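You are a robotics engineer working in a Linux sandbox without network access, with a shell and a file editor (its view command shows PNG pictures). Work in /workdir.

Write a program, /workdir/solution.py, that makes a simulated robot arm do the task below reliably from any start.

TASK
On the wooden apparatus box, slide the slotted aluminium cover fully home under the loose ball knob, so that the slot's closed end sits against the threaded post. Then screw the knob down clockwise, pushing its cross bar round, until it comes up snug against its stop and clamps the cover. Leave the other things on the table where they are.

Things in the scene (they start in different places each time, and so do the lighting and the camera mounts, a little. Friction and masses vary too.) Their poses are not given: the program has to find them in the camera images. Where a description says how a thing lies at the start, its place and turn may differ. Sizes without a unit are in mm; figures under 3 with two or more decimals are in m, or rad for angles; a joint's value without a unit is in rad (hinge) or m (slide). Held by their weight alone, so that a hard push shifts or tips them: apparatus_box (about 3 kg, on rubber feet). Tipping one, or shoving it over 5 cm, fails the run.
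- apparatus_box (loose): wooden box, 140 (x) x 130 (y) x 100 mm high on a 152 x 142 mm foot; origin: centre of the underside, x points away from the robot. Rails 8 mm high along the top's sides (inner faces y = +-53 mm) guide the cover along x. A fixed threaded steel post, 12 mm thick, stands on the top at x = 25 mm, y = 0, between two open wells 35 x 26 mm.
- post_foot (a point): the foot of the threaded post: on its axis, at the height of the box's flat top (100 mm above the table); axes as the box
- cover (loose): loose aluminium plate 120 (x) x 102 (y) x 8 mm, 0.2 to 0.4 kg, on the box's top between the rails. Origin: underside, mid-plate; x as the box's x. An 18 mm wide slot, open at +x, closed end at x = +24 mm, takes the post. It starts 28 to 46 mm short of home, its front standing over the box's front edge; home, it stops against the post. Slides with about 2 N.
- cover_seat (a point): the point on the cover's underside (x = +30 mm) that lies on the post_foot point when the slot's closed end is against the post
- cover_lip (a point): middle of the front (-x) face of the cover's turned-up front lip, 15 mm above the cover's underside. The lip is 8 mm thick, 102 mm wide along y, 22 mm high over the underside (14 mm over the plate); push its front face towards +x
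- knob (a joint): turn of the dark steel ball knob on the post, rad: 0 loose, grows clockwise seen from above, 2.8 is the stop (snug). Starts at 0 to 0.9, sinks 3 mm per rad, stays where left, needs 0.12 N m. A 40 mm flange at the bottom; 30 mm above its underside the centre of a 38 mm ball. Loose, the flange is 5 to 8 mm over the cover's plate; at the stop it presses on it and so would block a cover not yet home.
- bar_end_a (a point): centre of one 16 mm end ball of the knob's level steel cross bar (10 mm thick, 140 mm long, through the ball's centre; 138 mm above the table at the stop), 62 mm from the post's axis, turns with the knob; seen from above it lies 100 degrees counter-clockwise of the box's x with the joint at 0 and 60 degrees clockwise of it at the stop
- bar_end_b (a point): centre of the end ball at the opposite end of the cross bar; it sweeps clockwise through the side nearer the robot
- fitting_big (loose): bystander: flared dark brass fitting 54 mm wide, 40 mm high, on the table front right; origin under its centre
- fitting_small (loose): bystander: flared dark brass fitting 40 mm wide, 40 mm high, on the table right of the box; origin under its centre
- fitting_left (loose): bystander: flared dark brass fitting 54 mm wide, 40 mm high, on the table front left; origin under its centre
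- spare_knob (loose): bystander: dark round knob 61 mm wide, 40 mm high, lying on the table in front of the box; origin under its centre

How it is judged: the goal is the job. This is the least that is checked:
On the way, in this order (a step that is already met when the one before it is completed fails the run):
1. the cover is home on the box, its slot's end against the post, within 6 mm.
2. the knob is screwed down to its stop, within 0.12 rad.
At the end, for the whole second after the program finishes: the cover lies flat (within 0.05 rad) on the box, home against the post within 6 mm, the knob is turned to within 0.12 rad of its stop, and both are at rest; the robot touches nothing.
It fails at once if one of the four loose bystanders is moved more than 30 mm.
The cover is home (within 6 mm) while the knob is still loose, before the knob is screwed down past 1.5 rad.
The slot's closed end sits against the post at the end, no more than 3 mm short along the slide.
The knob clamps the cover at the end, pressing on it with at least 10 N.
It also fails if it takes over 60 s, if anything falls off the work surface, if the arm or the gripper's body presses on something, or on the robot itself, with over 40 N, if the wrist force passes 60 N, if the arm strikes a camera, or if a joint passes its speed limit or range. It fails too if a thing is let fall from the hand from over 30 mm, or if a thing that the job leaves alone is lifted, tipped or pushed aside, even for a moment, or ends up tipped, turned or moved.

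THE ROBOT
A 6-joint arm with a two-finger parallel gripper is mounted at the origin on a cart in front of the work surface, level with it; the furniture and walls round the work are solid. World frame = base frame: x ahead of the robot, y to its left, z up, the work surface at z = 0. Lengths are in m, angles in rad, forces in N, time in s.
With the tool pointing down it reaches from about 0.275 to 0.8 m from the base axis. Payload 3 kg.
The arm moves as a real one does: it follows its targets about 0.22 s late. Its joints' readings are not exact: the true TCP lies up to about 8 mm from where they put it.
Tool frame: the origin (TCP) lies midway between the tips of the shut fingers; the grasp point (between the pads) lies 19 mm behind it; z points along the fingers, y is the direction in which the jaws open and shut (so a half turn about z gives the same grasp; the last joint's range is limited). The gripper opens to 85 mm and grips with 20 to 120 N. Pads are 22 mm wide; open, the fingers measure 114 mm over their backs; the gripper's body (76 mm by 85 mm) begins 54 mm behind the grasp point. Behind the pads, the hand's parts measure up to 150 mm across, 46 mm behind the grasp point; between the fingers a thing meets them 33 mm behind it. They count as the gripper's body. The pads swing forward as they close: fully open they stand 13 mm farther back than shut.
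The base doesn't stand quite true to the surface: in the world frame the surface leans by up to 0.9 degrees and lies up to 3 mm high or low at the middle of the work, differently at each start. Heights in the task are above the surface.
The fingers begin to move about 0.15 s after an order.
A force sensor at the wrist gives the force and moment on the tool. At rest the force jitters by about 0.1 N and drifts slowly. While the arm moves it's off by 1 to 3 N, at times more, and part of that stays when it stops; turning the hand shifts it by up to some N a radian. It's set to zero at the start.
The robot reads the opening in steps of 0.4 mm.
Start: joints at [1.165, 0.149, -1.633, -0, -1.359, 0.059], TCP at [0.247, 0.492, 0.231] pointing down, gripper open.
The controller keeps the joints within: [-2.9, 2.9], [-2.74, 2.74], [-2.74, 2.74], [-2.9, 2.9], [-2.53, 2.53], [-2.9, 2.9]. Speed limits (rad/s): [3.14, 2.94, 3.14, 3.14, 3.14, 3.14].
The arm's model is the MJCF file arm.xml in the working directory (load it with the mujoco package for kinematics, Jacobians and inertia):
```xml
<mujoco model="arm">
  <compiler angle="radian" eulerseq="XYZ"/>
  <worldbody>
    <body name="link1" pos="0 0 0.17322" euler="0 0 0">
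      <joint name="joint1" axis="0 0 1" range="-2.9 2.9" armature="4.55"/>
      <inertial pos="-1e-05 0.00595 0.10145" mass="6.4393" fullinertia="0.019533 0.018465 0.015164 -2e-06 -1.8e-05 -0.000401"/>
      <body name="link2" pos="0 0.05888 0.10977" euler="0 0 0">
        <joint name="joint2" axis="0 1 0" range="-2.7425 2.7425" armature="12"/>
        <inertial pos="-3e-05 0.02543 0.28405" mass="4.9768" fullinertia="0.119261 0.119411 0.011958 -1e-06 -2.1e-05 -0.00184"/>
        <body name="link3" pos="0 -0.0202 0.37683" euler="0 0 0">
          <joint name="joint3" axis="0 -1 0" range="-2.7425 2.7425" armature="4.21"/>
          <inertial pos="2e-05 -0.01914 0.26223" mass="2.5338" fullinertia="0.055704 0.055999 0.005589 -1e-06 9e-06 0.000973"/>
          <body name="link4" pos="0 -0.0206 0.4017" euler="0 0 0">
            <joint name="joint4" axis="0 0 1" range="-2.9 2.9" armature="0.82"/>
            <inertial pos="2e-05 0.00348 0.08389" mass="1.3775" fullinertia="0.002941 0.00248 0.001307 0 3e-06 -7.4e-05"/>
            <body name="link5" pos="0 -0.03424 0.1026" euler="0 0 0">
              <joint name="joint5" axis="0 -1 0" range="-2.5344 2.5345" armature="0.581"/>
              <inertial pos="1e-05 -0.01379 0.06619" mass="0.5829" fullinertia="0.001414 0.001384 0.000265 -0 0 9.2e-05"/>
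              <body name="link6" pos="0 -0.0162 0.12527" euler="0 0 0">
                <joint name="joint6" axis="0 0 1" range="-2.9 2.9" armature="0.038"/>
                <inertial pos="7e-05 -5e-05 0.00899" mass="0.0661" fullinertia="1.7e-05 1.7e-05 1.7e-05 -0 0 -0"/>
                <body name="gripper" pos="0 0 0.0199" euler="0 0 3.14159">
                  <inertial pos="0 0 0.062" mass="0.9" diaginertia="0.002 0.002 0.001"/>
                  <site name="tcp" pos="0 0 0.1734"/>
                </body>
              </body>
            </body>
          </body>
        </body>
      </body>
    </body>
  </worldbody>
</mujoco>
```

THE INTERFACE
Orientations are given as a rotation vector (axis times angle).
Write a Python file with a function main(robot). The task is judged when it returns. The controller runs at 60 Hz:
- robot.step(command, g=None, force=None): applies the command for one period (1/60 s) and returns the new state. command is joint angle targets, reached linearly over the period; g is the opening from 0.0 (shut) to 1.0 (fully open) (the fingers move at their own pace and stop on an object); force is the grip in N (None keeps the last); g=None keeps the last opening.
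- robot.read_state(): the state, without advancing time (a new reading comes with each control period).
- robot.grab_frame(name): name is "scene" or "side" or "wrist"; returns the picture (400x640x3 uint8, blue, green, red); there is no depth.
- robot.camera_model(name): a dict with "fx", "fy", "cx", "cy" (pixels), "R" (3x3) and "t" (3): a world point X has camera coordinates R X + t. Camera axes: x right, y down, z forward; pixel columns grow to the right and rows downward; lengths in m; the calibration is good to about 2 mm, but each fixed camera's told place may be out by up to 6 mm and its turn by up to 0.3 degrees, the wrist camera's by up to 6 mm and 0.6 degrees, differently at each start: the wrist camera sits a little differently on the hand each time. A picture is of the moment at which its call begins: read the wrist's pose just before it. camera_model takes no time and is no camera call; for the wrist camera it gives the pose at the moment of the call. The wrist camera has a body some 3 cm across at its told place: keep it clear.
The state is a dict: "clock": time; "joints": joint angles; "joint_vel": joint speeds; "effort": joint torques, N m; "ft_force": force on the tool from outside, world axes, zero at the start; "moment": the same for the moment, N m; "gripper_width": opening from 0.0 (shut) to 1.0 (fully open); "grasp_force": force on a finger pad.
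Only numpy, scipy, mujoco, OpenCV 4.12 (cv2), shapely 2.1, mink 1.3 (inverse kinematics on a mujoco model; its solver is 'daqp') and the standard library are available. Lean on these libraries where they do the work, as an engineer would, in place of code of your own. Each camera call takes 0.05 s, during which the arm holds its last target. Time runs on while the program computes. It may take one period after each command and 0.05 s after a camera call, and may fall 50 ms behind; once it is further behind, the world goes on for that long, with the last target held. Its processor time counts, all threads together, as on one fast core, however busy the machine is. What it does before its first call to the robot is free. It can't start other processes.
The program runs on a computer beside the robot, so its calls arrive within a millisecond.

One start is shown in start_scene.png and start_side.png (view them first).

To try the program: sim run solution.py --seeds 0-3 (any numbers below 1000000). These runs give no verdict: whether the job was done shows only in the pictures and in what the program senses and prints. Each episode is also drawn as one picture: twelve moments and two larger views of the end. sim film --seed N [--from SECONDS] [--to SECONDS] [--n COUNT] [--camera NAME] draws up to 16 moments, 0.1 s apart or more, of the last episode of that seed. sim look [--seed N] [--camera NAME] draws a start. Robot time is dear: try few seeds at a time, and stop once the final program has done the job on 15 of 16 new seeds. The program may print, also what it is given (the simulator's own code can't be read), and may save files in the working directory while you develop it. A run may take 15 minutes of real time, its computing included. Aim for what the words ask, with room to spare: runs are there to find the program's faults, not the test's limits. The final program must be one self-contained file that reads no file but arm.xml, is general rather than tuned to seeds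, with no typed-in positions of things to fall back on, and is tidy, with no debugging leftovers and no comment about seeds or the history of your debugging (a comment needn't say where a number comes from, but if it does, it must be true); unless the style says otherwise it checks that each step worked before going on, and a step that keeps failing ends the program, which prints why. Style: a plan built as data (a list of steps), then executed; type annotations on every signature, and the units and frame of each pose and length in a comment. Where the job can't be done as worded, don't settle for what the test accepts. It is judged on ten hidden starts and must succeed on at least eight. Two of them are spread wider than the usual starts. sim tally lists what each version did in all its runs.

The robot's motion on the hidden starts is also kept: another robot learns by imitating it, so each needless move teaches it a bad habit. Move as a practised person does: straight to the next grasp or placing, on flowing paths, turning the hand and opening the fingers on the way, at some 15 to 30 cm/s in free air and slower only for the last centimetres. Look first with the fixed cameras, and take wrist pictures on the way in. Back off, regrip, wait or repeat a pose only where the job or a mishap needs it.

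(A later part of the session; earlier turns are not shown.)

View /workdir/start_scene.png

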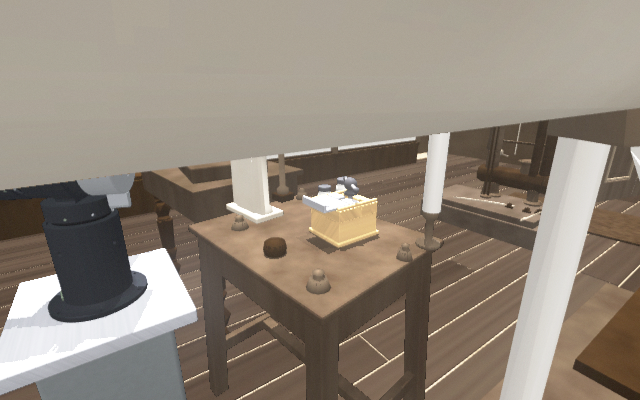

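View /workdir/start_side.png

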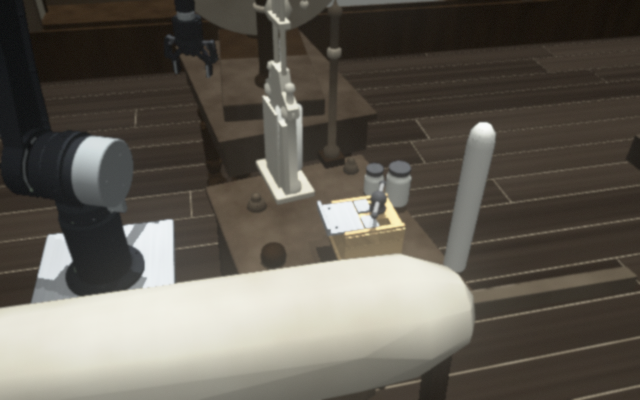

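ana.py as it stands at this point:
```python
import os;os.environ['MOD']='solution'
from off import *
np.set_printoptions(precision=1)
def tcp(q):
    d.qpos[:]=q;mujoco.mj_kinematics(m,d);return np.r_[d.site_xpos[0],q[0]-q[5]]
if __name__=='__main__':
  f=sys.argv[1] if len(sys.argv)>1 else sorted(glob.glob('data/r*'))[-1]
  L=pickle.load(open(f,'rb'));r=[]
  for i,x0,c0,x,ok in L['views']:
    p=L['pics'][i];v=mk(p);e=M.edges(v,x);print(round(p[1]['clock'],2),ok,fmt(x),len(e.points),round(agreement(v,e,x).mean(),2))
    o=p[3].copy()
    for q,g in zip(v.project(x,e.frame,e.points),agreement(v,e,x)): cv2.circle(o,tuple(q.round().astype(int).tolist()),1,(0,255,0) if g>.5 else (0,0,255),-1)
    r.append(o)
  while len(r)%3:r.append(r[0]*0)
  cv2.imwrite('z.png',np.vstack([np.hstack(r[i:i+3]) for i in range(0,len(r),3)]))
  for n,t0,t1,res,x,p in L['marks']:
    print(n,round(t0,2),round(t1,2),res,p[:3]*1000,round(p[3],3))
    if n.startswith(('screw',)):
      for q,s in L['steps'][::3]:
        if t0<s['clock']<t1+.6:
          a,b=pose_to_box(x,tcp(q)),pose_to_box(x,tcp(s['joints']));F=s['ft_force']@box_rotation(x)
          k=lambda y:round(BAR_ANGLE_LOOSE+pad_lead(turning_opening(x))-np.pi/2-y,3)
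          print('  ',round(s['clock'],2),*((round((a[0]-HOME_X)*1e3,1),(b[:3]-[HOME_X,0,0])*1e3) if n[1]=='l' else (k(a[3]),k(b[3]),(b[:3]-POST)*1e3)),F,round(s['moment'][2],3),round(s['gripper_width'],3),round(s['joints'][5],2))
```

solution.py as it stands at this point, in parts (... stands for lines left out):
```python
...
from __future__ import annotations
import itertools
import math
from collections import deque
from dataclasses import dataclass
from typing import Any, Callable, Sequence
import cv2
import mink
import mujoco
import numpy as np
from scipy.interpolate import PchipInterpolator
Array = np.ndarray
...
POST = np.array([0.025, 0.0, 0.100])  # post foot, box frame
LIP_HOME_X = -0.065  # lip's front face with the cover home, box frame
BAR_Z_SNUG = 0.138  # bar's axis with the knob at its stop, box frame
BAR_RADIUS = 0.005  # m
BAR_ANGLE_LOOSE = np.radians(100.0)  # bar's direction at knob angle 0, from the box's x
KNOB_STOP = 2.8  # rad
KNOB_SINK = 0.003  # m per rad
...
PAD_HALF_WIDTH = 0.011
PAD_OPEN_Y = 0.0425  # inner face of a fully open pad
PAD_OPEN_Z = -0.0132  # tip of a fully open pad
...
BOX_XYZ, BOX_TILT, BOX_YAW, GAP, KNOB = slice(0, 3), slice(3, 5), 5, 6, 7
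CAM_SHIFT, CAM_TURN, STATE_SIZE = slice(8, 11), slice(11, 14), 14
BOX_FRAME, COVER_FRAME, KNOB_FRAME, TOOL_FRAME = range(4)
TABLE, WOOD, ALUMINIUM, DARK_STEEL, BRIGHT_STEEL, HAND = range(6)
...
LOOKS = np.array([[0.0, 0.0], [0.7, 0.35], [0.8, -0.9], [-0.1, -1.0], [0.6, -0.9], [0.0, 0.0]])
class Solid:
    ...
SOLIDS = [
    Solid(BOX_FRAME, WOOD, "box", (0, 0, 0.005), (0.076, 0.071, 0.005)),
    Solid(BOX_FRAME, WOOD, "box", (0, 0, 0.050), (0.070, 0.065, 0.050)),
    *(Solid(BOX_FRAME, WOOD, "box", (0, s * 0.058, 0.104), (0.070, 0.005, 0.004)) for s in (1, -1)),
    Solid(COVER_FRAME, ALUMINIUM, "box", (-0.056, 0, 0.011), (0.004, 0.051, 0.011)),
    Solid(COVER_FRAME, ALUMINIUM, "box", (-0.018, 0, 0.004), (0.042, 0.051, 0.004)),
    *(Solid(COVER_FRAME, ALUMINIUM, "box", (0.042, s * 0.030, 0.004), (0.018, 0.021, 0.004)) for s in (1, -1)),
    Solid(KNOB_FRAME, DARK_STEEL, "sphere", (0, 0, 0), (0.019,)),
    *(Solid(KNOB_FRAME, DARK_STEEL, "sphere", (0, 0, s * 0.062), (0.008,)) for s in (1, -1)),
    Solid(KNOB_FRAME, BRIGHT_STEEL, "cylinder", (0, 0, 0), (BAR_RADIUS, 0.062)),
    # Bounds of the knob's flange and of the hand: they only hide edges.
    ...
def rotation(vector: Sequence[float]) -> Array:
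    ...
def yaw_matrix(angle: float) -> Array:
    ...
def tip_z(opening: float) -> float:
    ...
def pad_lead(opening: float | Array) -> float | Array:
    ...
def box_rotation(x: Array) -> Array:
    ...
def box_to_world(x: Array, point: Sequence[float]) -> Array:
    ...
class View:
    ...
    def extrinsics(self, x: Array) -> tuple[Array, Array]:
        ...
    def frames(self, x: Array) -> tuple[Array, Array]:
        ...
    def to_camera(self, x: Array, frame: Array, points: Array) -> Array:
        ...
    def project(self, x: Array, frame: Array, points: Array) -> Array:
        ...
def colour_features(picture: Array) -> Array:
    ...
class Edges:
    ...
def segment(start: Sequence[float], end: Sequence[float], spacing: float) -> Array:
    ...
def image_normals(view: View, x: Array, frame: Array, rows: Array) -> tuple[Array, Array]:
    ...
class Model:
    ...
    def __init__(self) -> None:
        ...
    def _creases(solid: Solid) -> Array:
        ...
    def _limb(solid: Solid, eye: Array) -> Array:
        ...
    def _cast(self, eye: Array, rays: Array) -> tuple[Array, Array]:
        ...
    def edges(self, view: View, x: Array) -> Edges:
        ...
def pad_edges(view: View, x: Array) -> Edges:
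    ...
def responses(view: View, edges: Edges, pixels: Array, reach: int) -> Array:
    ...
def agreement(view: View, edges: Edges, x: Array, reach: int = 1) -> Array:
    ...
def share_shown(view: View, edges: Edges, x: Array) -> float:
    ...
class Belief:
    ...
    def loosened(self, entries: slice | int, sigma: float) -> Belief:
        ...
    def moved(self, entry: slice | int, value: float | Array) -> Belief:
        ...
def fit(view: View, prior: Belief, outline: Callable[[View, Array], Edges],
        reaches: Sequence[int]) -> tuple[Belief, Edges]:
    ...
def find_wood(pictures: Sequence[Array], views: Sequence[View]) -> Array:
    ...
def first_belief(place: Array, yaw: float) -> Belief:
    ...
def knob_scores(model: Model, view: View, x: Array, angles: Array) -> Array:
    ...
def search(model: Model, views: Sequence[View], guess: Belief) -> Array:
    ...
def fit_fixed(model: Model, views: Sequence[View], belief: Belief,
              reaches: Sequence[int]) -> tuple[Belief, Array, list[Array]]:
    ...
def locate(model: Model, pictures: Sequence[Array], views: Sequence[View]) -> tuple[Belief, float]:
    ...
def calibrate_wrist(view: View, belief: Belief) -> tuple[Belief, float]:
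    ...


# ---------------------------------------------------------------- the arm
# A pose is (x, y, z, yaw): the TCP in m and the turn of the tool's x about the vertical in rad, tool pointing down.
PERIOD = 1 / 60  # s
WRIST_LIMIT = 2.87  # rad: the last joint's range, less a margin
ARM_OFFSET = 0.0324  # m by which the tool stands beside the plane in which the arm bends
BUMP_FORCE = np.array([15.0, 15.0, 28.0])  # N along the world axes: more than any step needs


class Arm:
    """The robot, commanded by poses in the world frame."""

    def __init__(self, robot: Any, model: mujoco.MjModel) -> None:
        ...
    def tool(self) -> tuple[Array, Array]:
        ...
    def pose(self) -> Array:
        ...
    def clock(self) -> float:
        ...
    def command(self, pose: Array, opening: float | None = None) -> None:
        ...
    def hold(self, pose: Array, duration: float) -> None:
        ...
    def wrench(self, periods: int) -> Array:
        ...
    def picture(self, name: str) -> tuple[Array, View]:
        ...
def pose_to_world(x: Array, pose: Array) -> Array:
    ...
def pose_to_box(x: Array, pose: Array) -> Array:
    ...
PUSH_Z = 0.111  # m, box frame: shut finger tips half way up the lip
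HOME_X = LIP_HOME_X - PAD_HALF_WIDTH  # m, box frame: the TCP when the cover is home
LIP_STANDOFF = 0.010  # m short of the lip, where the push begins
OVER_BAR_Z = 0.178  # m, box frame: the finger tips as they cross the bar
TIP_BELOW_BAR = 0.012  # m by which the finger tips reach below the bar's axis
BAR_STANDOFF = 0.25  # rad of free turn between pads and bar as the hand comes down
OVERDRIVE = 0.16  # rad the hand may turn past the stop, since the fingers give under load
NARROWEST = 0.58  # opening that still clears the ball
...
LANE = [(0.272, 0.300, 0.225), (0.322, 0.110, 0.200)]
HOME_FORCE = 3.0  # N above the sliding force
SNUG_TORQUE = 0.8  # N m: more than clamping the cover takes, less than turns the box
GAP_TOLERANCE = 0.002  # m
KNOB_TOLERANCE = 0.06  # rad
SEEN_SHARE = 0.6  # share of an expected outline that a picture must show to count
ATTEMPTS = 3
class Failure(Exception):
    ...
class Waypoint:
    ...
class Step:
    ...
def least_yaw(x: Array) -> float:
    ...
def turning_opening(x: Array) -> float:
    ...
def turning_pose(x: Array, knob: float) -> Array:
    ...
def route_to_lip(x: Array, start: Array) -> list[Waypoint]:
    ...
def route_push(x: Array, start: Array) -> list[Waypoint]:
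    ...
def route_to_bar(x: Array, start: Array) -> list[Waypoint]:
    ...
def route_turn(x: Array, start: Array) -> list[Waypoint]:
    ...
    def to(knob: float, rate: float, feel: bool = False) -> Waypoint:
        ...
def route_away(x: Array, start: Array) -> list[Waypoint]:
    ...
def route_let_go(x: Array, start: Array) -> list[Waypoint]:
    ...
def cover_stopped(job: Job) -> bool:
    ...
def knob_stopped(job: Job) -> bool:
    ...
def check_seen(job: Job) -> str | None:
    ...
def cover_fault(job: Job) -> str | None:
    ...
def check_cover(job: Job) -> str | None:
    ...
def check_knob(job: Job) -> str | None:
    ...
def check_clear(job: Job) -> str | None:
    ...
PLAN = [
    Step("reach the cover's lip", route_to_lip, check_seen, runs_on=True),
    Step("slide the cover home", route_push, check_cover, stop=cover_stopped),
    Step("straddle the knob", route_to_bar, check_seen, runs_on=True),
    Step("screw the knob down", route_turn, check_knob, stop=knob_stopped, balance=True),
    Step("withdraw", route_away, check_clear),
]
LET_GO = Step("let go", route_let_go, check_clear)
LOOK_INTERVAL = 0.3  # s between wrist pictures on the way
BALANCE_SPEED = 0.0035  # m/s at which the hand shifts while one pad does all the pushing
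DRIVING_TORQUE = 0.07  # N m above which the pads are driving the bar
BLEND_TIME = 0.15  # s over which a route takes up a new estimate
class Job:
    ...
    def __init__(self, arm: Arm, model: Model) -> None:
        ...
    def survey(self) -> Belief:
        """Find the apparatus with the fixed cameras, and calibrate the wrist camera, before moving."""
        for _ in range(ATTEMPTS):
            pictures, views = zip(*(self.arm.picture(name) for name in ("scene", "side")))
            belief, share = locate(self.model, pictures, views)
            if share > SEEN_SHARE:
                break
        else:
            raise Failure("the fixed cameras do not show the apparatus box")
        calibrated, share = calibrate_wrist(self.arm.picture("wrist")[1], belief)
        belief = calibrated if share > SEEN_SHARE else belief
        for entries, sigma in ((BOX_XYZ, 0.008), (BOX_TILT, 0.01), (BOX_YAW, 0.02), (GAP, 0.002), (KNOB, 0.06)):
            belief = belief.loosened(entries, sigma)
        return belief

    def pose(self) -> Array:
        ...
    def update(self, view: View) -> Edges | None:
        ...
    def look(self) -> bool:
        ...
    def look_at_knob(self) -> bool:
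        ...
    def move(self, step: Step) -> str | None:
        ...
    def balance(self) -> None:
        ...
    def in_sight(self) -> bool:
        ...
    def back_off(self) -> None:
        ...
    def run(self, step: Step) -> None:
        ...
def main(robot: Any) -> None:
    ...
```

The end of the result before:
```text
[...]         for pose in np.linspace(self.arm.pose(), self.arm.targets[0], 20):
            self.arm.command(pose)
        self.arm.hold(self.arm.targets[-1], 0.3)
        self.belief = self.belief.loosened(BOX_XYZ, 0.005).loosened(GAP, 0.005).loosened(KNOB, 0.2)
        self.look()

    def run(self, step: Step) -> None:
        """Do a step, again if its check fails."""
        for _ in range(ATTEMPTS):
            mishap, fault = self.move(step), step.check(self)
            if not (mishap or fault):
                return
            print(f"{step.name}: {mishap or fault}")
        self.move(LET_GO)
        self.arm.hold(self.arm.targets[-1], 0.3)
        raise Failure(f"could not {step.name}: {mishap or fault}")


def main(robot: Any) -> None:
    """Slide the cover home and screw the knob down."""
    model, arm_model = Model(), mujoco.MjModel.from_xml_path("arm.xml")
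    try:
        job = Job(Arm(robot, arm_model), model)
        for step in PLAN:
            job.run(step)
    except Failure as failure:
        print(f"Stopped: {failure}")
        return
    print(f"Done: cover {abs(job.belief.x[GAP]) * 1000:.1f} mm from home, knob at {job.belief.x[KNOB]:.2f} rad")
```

```bash
cd /workdir; sed -i 's/(GAP, 0.002), (KNOB, 0.06)/(GAP, 0.004), (KNOB, 0.06)/' solution.py
cat solution.py hook.py > dev.py; echo "WRIST_LIMIT=2.64" >> dev.py;  sim run dev.py --seeds 0 | tee out.txt; python summ.py $(grep -o 'data/r.*pkl' out.txt)
cat solution.py hook.py > dev.py; cat >> dev.py <<'E'
import dataclasses
_n=[0,0]
def f1(job):
    if _n[0]==0: _n[0]=1; return True
    return cover_stopped(job)
def f2(job):
    if _n[1]==0: _n[1]=1; return True
    return knob_stopped(job)
PLAN[1]=dataclasses.replace(PLAN[1],stop=f1);PLAN[3]=dataclasses.replace(PLAN[3],stop=f2)
E
sim run dev.py --seeds 5 | tee out.txt; python summ.py $(grep -o 'data/r.*pkl' out.txt)
```

```text
seed 0: ran (11.82 s, 0.33 s of it while the program computed)
  peaks (forces smoothed over 0.04 s; joint_speed as a share of its limit): {'wrist_N': 19.88, 'joint_speed': 0.59}
  printed:
    Done: cover 0.1 mm from home, knob at 2.80 rad
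    data/r1799225757.29_431636.pkl
seed 0 drawn, picture: /workdir/pics/film_37_0.png
1 run
r1799225757.29_431636.pkl views +++++++++ T 10.5
  first xyz [609.5 -29.2   5.6] tilt [0.4 0.1] yaw -31.0 gap 31.3 knob 0.481 cam [ 3.   2.8 -0.8] [-0. -0. -0.]
  last  xyz [616.5 -28.3   6.2] tilt [ 0.4 -0.3] yaw -30.6 gap -0.1 knob 2.796 cam [ 3.3  3.3 -1.3] [ 0.1 -0.3 -0.2]
  reach the  3.1s None Fxy 2.4 Fz -1.5..2.3 Mz 0.03 
  slide the  1.4s None Fxy 7.6 Fz -1.1..5.6 Mz 0.01 at 0.3mm
  straddle t 1.4s None Fxy 7.6 Fz -2.8..5.6 Mz 0.02 clear 4.2mm open 0.58
  screw the  2.9s None Fxy 6.6 Fz -0.7..19.9 Mz 0.99 q6 2.62 handknob 2.707 shift [-2.1 -2.2]
  withdraw   0.9s None Fxy 6.1 Fz -2.9..19.9 Mz 0.99 
seed 5: ran (13.12 s, 0.46 s of it while the program computed)
  peaks (forces smoothed over 0.04 s; joint_speed as a share of its limit): {'wrist_N': 15.32, 'joint_speed': 0.6}
  printed:
    slide the cover home: the cover is 4.4 mm short of home
    screw the knob down: the knob is 0.37 rad short of its stop
    Done: cover 0.2 mm from home, knob at 2.80 rad
    data/r1799225775.17_440703.pkl
seed 5 drawn, picture: /workdir/pics/film_38_5.png
1 run
r1799225775.17_440703.pkl views +++++++++++ T 11.7
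  first xyz [589.5  -0.7  -1.7] tilt [0.1 0.1] yaw -28.7 gap 46.3 knob 0.027 cam [ 2.2 -4.7  0.4] [-0. -0.  0.]
  last  xyz [592.2 -10.4   2.5] tilt [ 0.4 -0.5] yaw -28.6 gap -0.2 knob 2.801 cam [ 1.7 -4.9  0.7] [-0.1  0.2  0.1]
  reach the  2.9s None Fxy 2.7 Fz -1.0..1.6 Mz 0.02 
  slide the  1.3s None Fxy 2.1 Fz -0.8..1.9 Mz 0.01 at -5.2mm
  slide the  0.8s None Fxy 8.1 Fz -1.2..6.1 Mz 0.00 at -0.0mm
  straddle t 1.3s None Fxy 8.1 Fz -2.2..6.1 Mz 0.02 clear 5.2mm open 0.83
  screw the  2.1s None Fxy 5.3 Fz -1.1..3.9 Mz 0.16 q6 2.38 handknob 2.439 shift [-1.9 -1.8]
  screw the  1.5s None Fxy 3.3 Fz -0.4..15.3 Mz 1.16 q6 2.76 handknob 2.845 shift [0.7 0.3]
  withdraw   0.8s None Fxy 3.5 Fz -2.5..15.3 Mz 1.16
```

```bash
cd /workdir; sed -i 's/^np.set_printoptions(precision=1)/np.set_printoptions(precision=1)\nif os.environ.get("WL"): V.WRIST_LIMIT=float(os.environ["WL"])/' ana.py; WL=2.64 python ana.py data/r1799225757.29_431636.pkl | awk 'NR>13&&NR%2'
```

```text
   6.49 0.254 0.238 [ 0.7  4.5 53.4] [ 0.6 -0.2 -0.6] 0.004 0.578 -0.02
   6.59 0.332 0.239 [ 2.2  4.7 44.7] [ 0.8 -0.3 -0.7] 0.006 0.578 -0.02
   6.69 0.438 0.274 [ 1.3  3.9 37.9] [1.5 0.4 0. ] -0.014 0.578 0.01
   6.79 0.541 0.342 [ 1.3  3.8 34.7] [ 0.9 -0.5 -0.2] -0.002 0.578 0.08
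   6.89 0.659 0.429 [ 1.5  3.8 33.2] [ 1.2 -0.4  1. ] -0.005 0.578 0.17
   6.99 0.79 0.53 [ 1.5  3.8 32.3] [ 0.7 -0.1  2.8] 0.126 0.578 0.27
   7.09 0.94 0.646 [ 1.6  3.9 31.9] [ 0.4 -1.   2.5] 0.125 0.578 0.39
   7.19 1.11 0.777 [ 1.7  3.9 31.5] [ 1.8 -1.9  3. ] 0.127 0.578 0.52
   7.29 1.295 0.926 [ 1.8  3.9 31.1] [ 2.5 -3.8  1.8] 0.14 0.578 0.67
   7.39 1.487 1.091 [ 1.9  3.9 30.6] [ 3.4 -4.6  3.4] 0.145 0.578 0.83
   7.49 1.68 1.27 [ 2.2  3.4 30.1] [ 2.8 -3.6  3. ] 0.161 0.578 1.01
   7.59 1.867 1.457 [ 2.4  3.1 29.5] [ 3.  -4.3  2. ] 0.144 0.578 1.2
   7.69 2.042 1.645 [ 2.5  2.8 28.9] [ 2.1 -4.8  2.8] 0.165 0.578 1.38
   7.79 2.199 1.829 [ 2.5  2.5 28.4] [ 2.2 -4.8  2.8] 0.151 0.578 1.57
   7.89 2.331 2.001 [ 2.5  2.2 27.8] [ 2.1 -4.7  3.3] 0.118 0.578 1.74
   7.99 2.438 2.156 [ 2.4  1.9 27.3] [ 0.9 -6.5  2.8] 0.146 0.578 1.89
   8.09 2.53 2.29 [ 2.3  1.7 26.9] [ 0.7 -5.1  3.5] 0.135 0.578 2.03
   8.19 2.604 2.403 [ 2.2  1.5 26.5] [ 0.5 -4.6  4. ] 0.124 0.578 2.14
   8.29 2.666 2.498 [ 2.1  1.3 26.1] [ 1.1 -4.4  4.1] 0.116 0.578 2.23
   8.39 2.72 2.578 [ 2.   1.2 25.7] [ 0.6 -4.3  5.1] 0.112 0.578 2.31
   8.49 2.763 2.644 [ 1.9  1.1 25.4] [ 0.5 -3.5  5. ] 0.114 0.578 2.38
   8.59 2.792 2.7 [ 1.8  1.  25. ] [ 0.9 -3.5  5.7] 0.132 0.578 2.44
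   8.69 2.817 2.743 [ 1.7  1.  24.9] [ 0.8 -4.2  9.3] 0.287 0.578 2.48
   8.79 2.84 2.777 [ 1.7  1.  24.9] [ 1.2 -4.2 11.4] 0.323 0.578 2.51
   8.89 2.861 2.805 [ 1.7  1.  24.8] [ 0.7 -5.  13.2] 0.419 0.578 2.54
   8.99 2.878 2.83 [ 1.7  1.  24.8] [ 0.6 -5.3 14.9] 0.49 0.578 2.57
   9.09 2.892 2.851 [ 1.7  0.9 24.8] [ 0.2 -5.5 15.8] 0.546 0.578 2.59
   9.19 2.9 2.868 [ 1.7  0.9 24.8] [ 0.4 -5.8 17.3] 0.71 0.578 2.6
   9.29 2.877 2.881 [ 1.7  0.9 24.8] [ 0.4 -5.8 18.9] 0.912 0.578 2.62
   9.44 2.836 2.884 [ 1.7  0.9 24.8] [-0.  -5.8 20. ] 0.965 0.578 2.62
   9.54 2.749 2.866 [ 1.7  0.9 24.7] [ 0.6 -4.9 15.5] 0.504 0.578 2.6
   9.64 2.67 2.82 [ 1.6  1.  24.5] [ 1.1 -1.8  1.4] 0.005 0.578 2.56
   9.74 2.647 2.756 [ 1.4  0.9 23.8] [-0.  -1.6  0. ] -0.007 0.578 2.49
   9.84 2.647 2.702 [ 1.3  0.8 23.2] [ 0.2 -1.4  0.3] 0.009 0.578 2.44
```

```bash
cd /workdir; sed -i 's/\[15.0, 15.0, 28.0\]/[15.0, 15.0, 35.0]/' solution.py; python -m pyflakes solution.py 2>&1 | head; awk 'length>120' solution.py; sim run solution.py --seeds 100-107 | grep -v printed:
```

```text
seed 100: ran (11.73 s, 0.43 s of it while the program computed)
  peaks (forces smoothed over 0.04 s; joint_speed as a share of its limit): {'wrist_N': 11.58, 'joint_speed': 0.58}
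    Done: cover 0.9 mm from home, knob at 2.80 rad
seed 101: ran (9.07 s, 0.43 s of it while the program computed)
  peaks (forces smoothed over 0.04 s; joint_speed as a share of its limit): {'wrist_N': 23.94, 'joint_speed': 0.25}
    slide the cover home: the wrist camera does not see the cover where it was pushed
    slide the cover home: the hand bumped into something
    slide the cover home: the wrist camera does not see the cover where it was pushed
    Stopped: could not slide the cover home: the wrist camera does not see the cover where it was pushed
seed 102: ran (11.32 s, 0.42 s of it while the program computed)
  peaks (forces smoothed over 0.04 s; joint_speed as a share of its limit): {'wrist_N': 16.65, 'joint_speed': 0.58}
    Done: cover 0.3 mm from home, knob at 2.79 rad
seed 103: ran (13.23 s, 0.43 s of it while the program computed)
  peaks (forces smoothed over 0.04 s; joint_speed as a share of its limit): {'wrist_N': 19.11, 'joint_speed': 0.59}
    straddle the knob: the hand bumped into something
    straddle the knob: the hand bumped into something
    Done: cover 0.1 mm from home, knob at 2.80 rad
seed 104: ran (11.43 s, 0.4 s of it while the program computed)
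  peaks (forces smoothed over 0.04 s; joint_speed as a share of its limit): {'wrist_N': 10.05, 'joint_speed': 0.59}
    Done: cover 0.0 mm from home, knob at 2.79 rad
seed 105: ran (11.59 s, 0.42 s of it while the program computed)
  peaks (forces smoothed over 0.04 s; joint_speed as a share of its limit): {'wrist_N': 11.38, 'joint_speed': 0.59}
    Done: cover 0.3 mm from home, knob at 2.80 rad
seed 106: ran (12.02 s, 0.42 s of it while the program computed)
  peaks (forces smoothed over 0.04 s; joint_speed as a share of its limit): {'wrist_N': 16.61, 'joint_speed': 0.6}
    Done: cover 0.0 mm from home, knob at 2.80 rad
seed 107: ran (12.25 s, 0.42 s of it while the program computed)
  peaks (forces smoothed over 0.04 s; joint_speed as a share of its limit): {'wrist_N': 12.45, 'joint_speed': 0.6}
    Done: cover 0.0 mm from home, knob at 2.80 rad
seed 100 drawn, picture: /workdir/pics/film_46_100.png
seed 101 drawn, picture: /workdir/pics/film_46_101.png
seed 102 drawn, picture: /workdir/pics/film_46_102.png
seed 103 drawn, picture: /workdir/pics/film_46_103.png
seed 104 drawn, picture: /workdir/pics/film_46_104.png
seed 105 drawn, picture: /workdir/pics/film_46_105.png
seed 106 drawn, picture: /workdir/pics/film_46_106.png
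seed 107 drawn, picture: /workdir/pics/film_46_107.png
8 run
```

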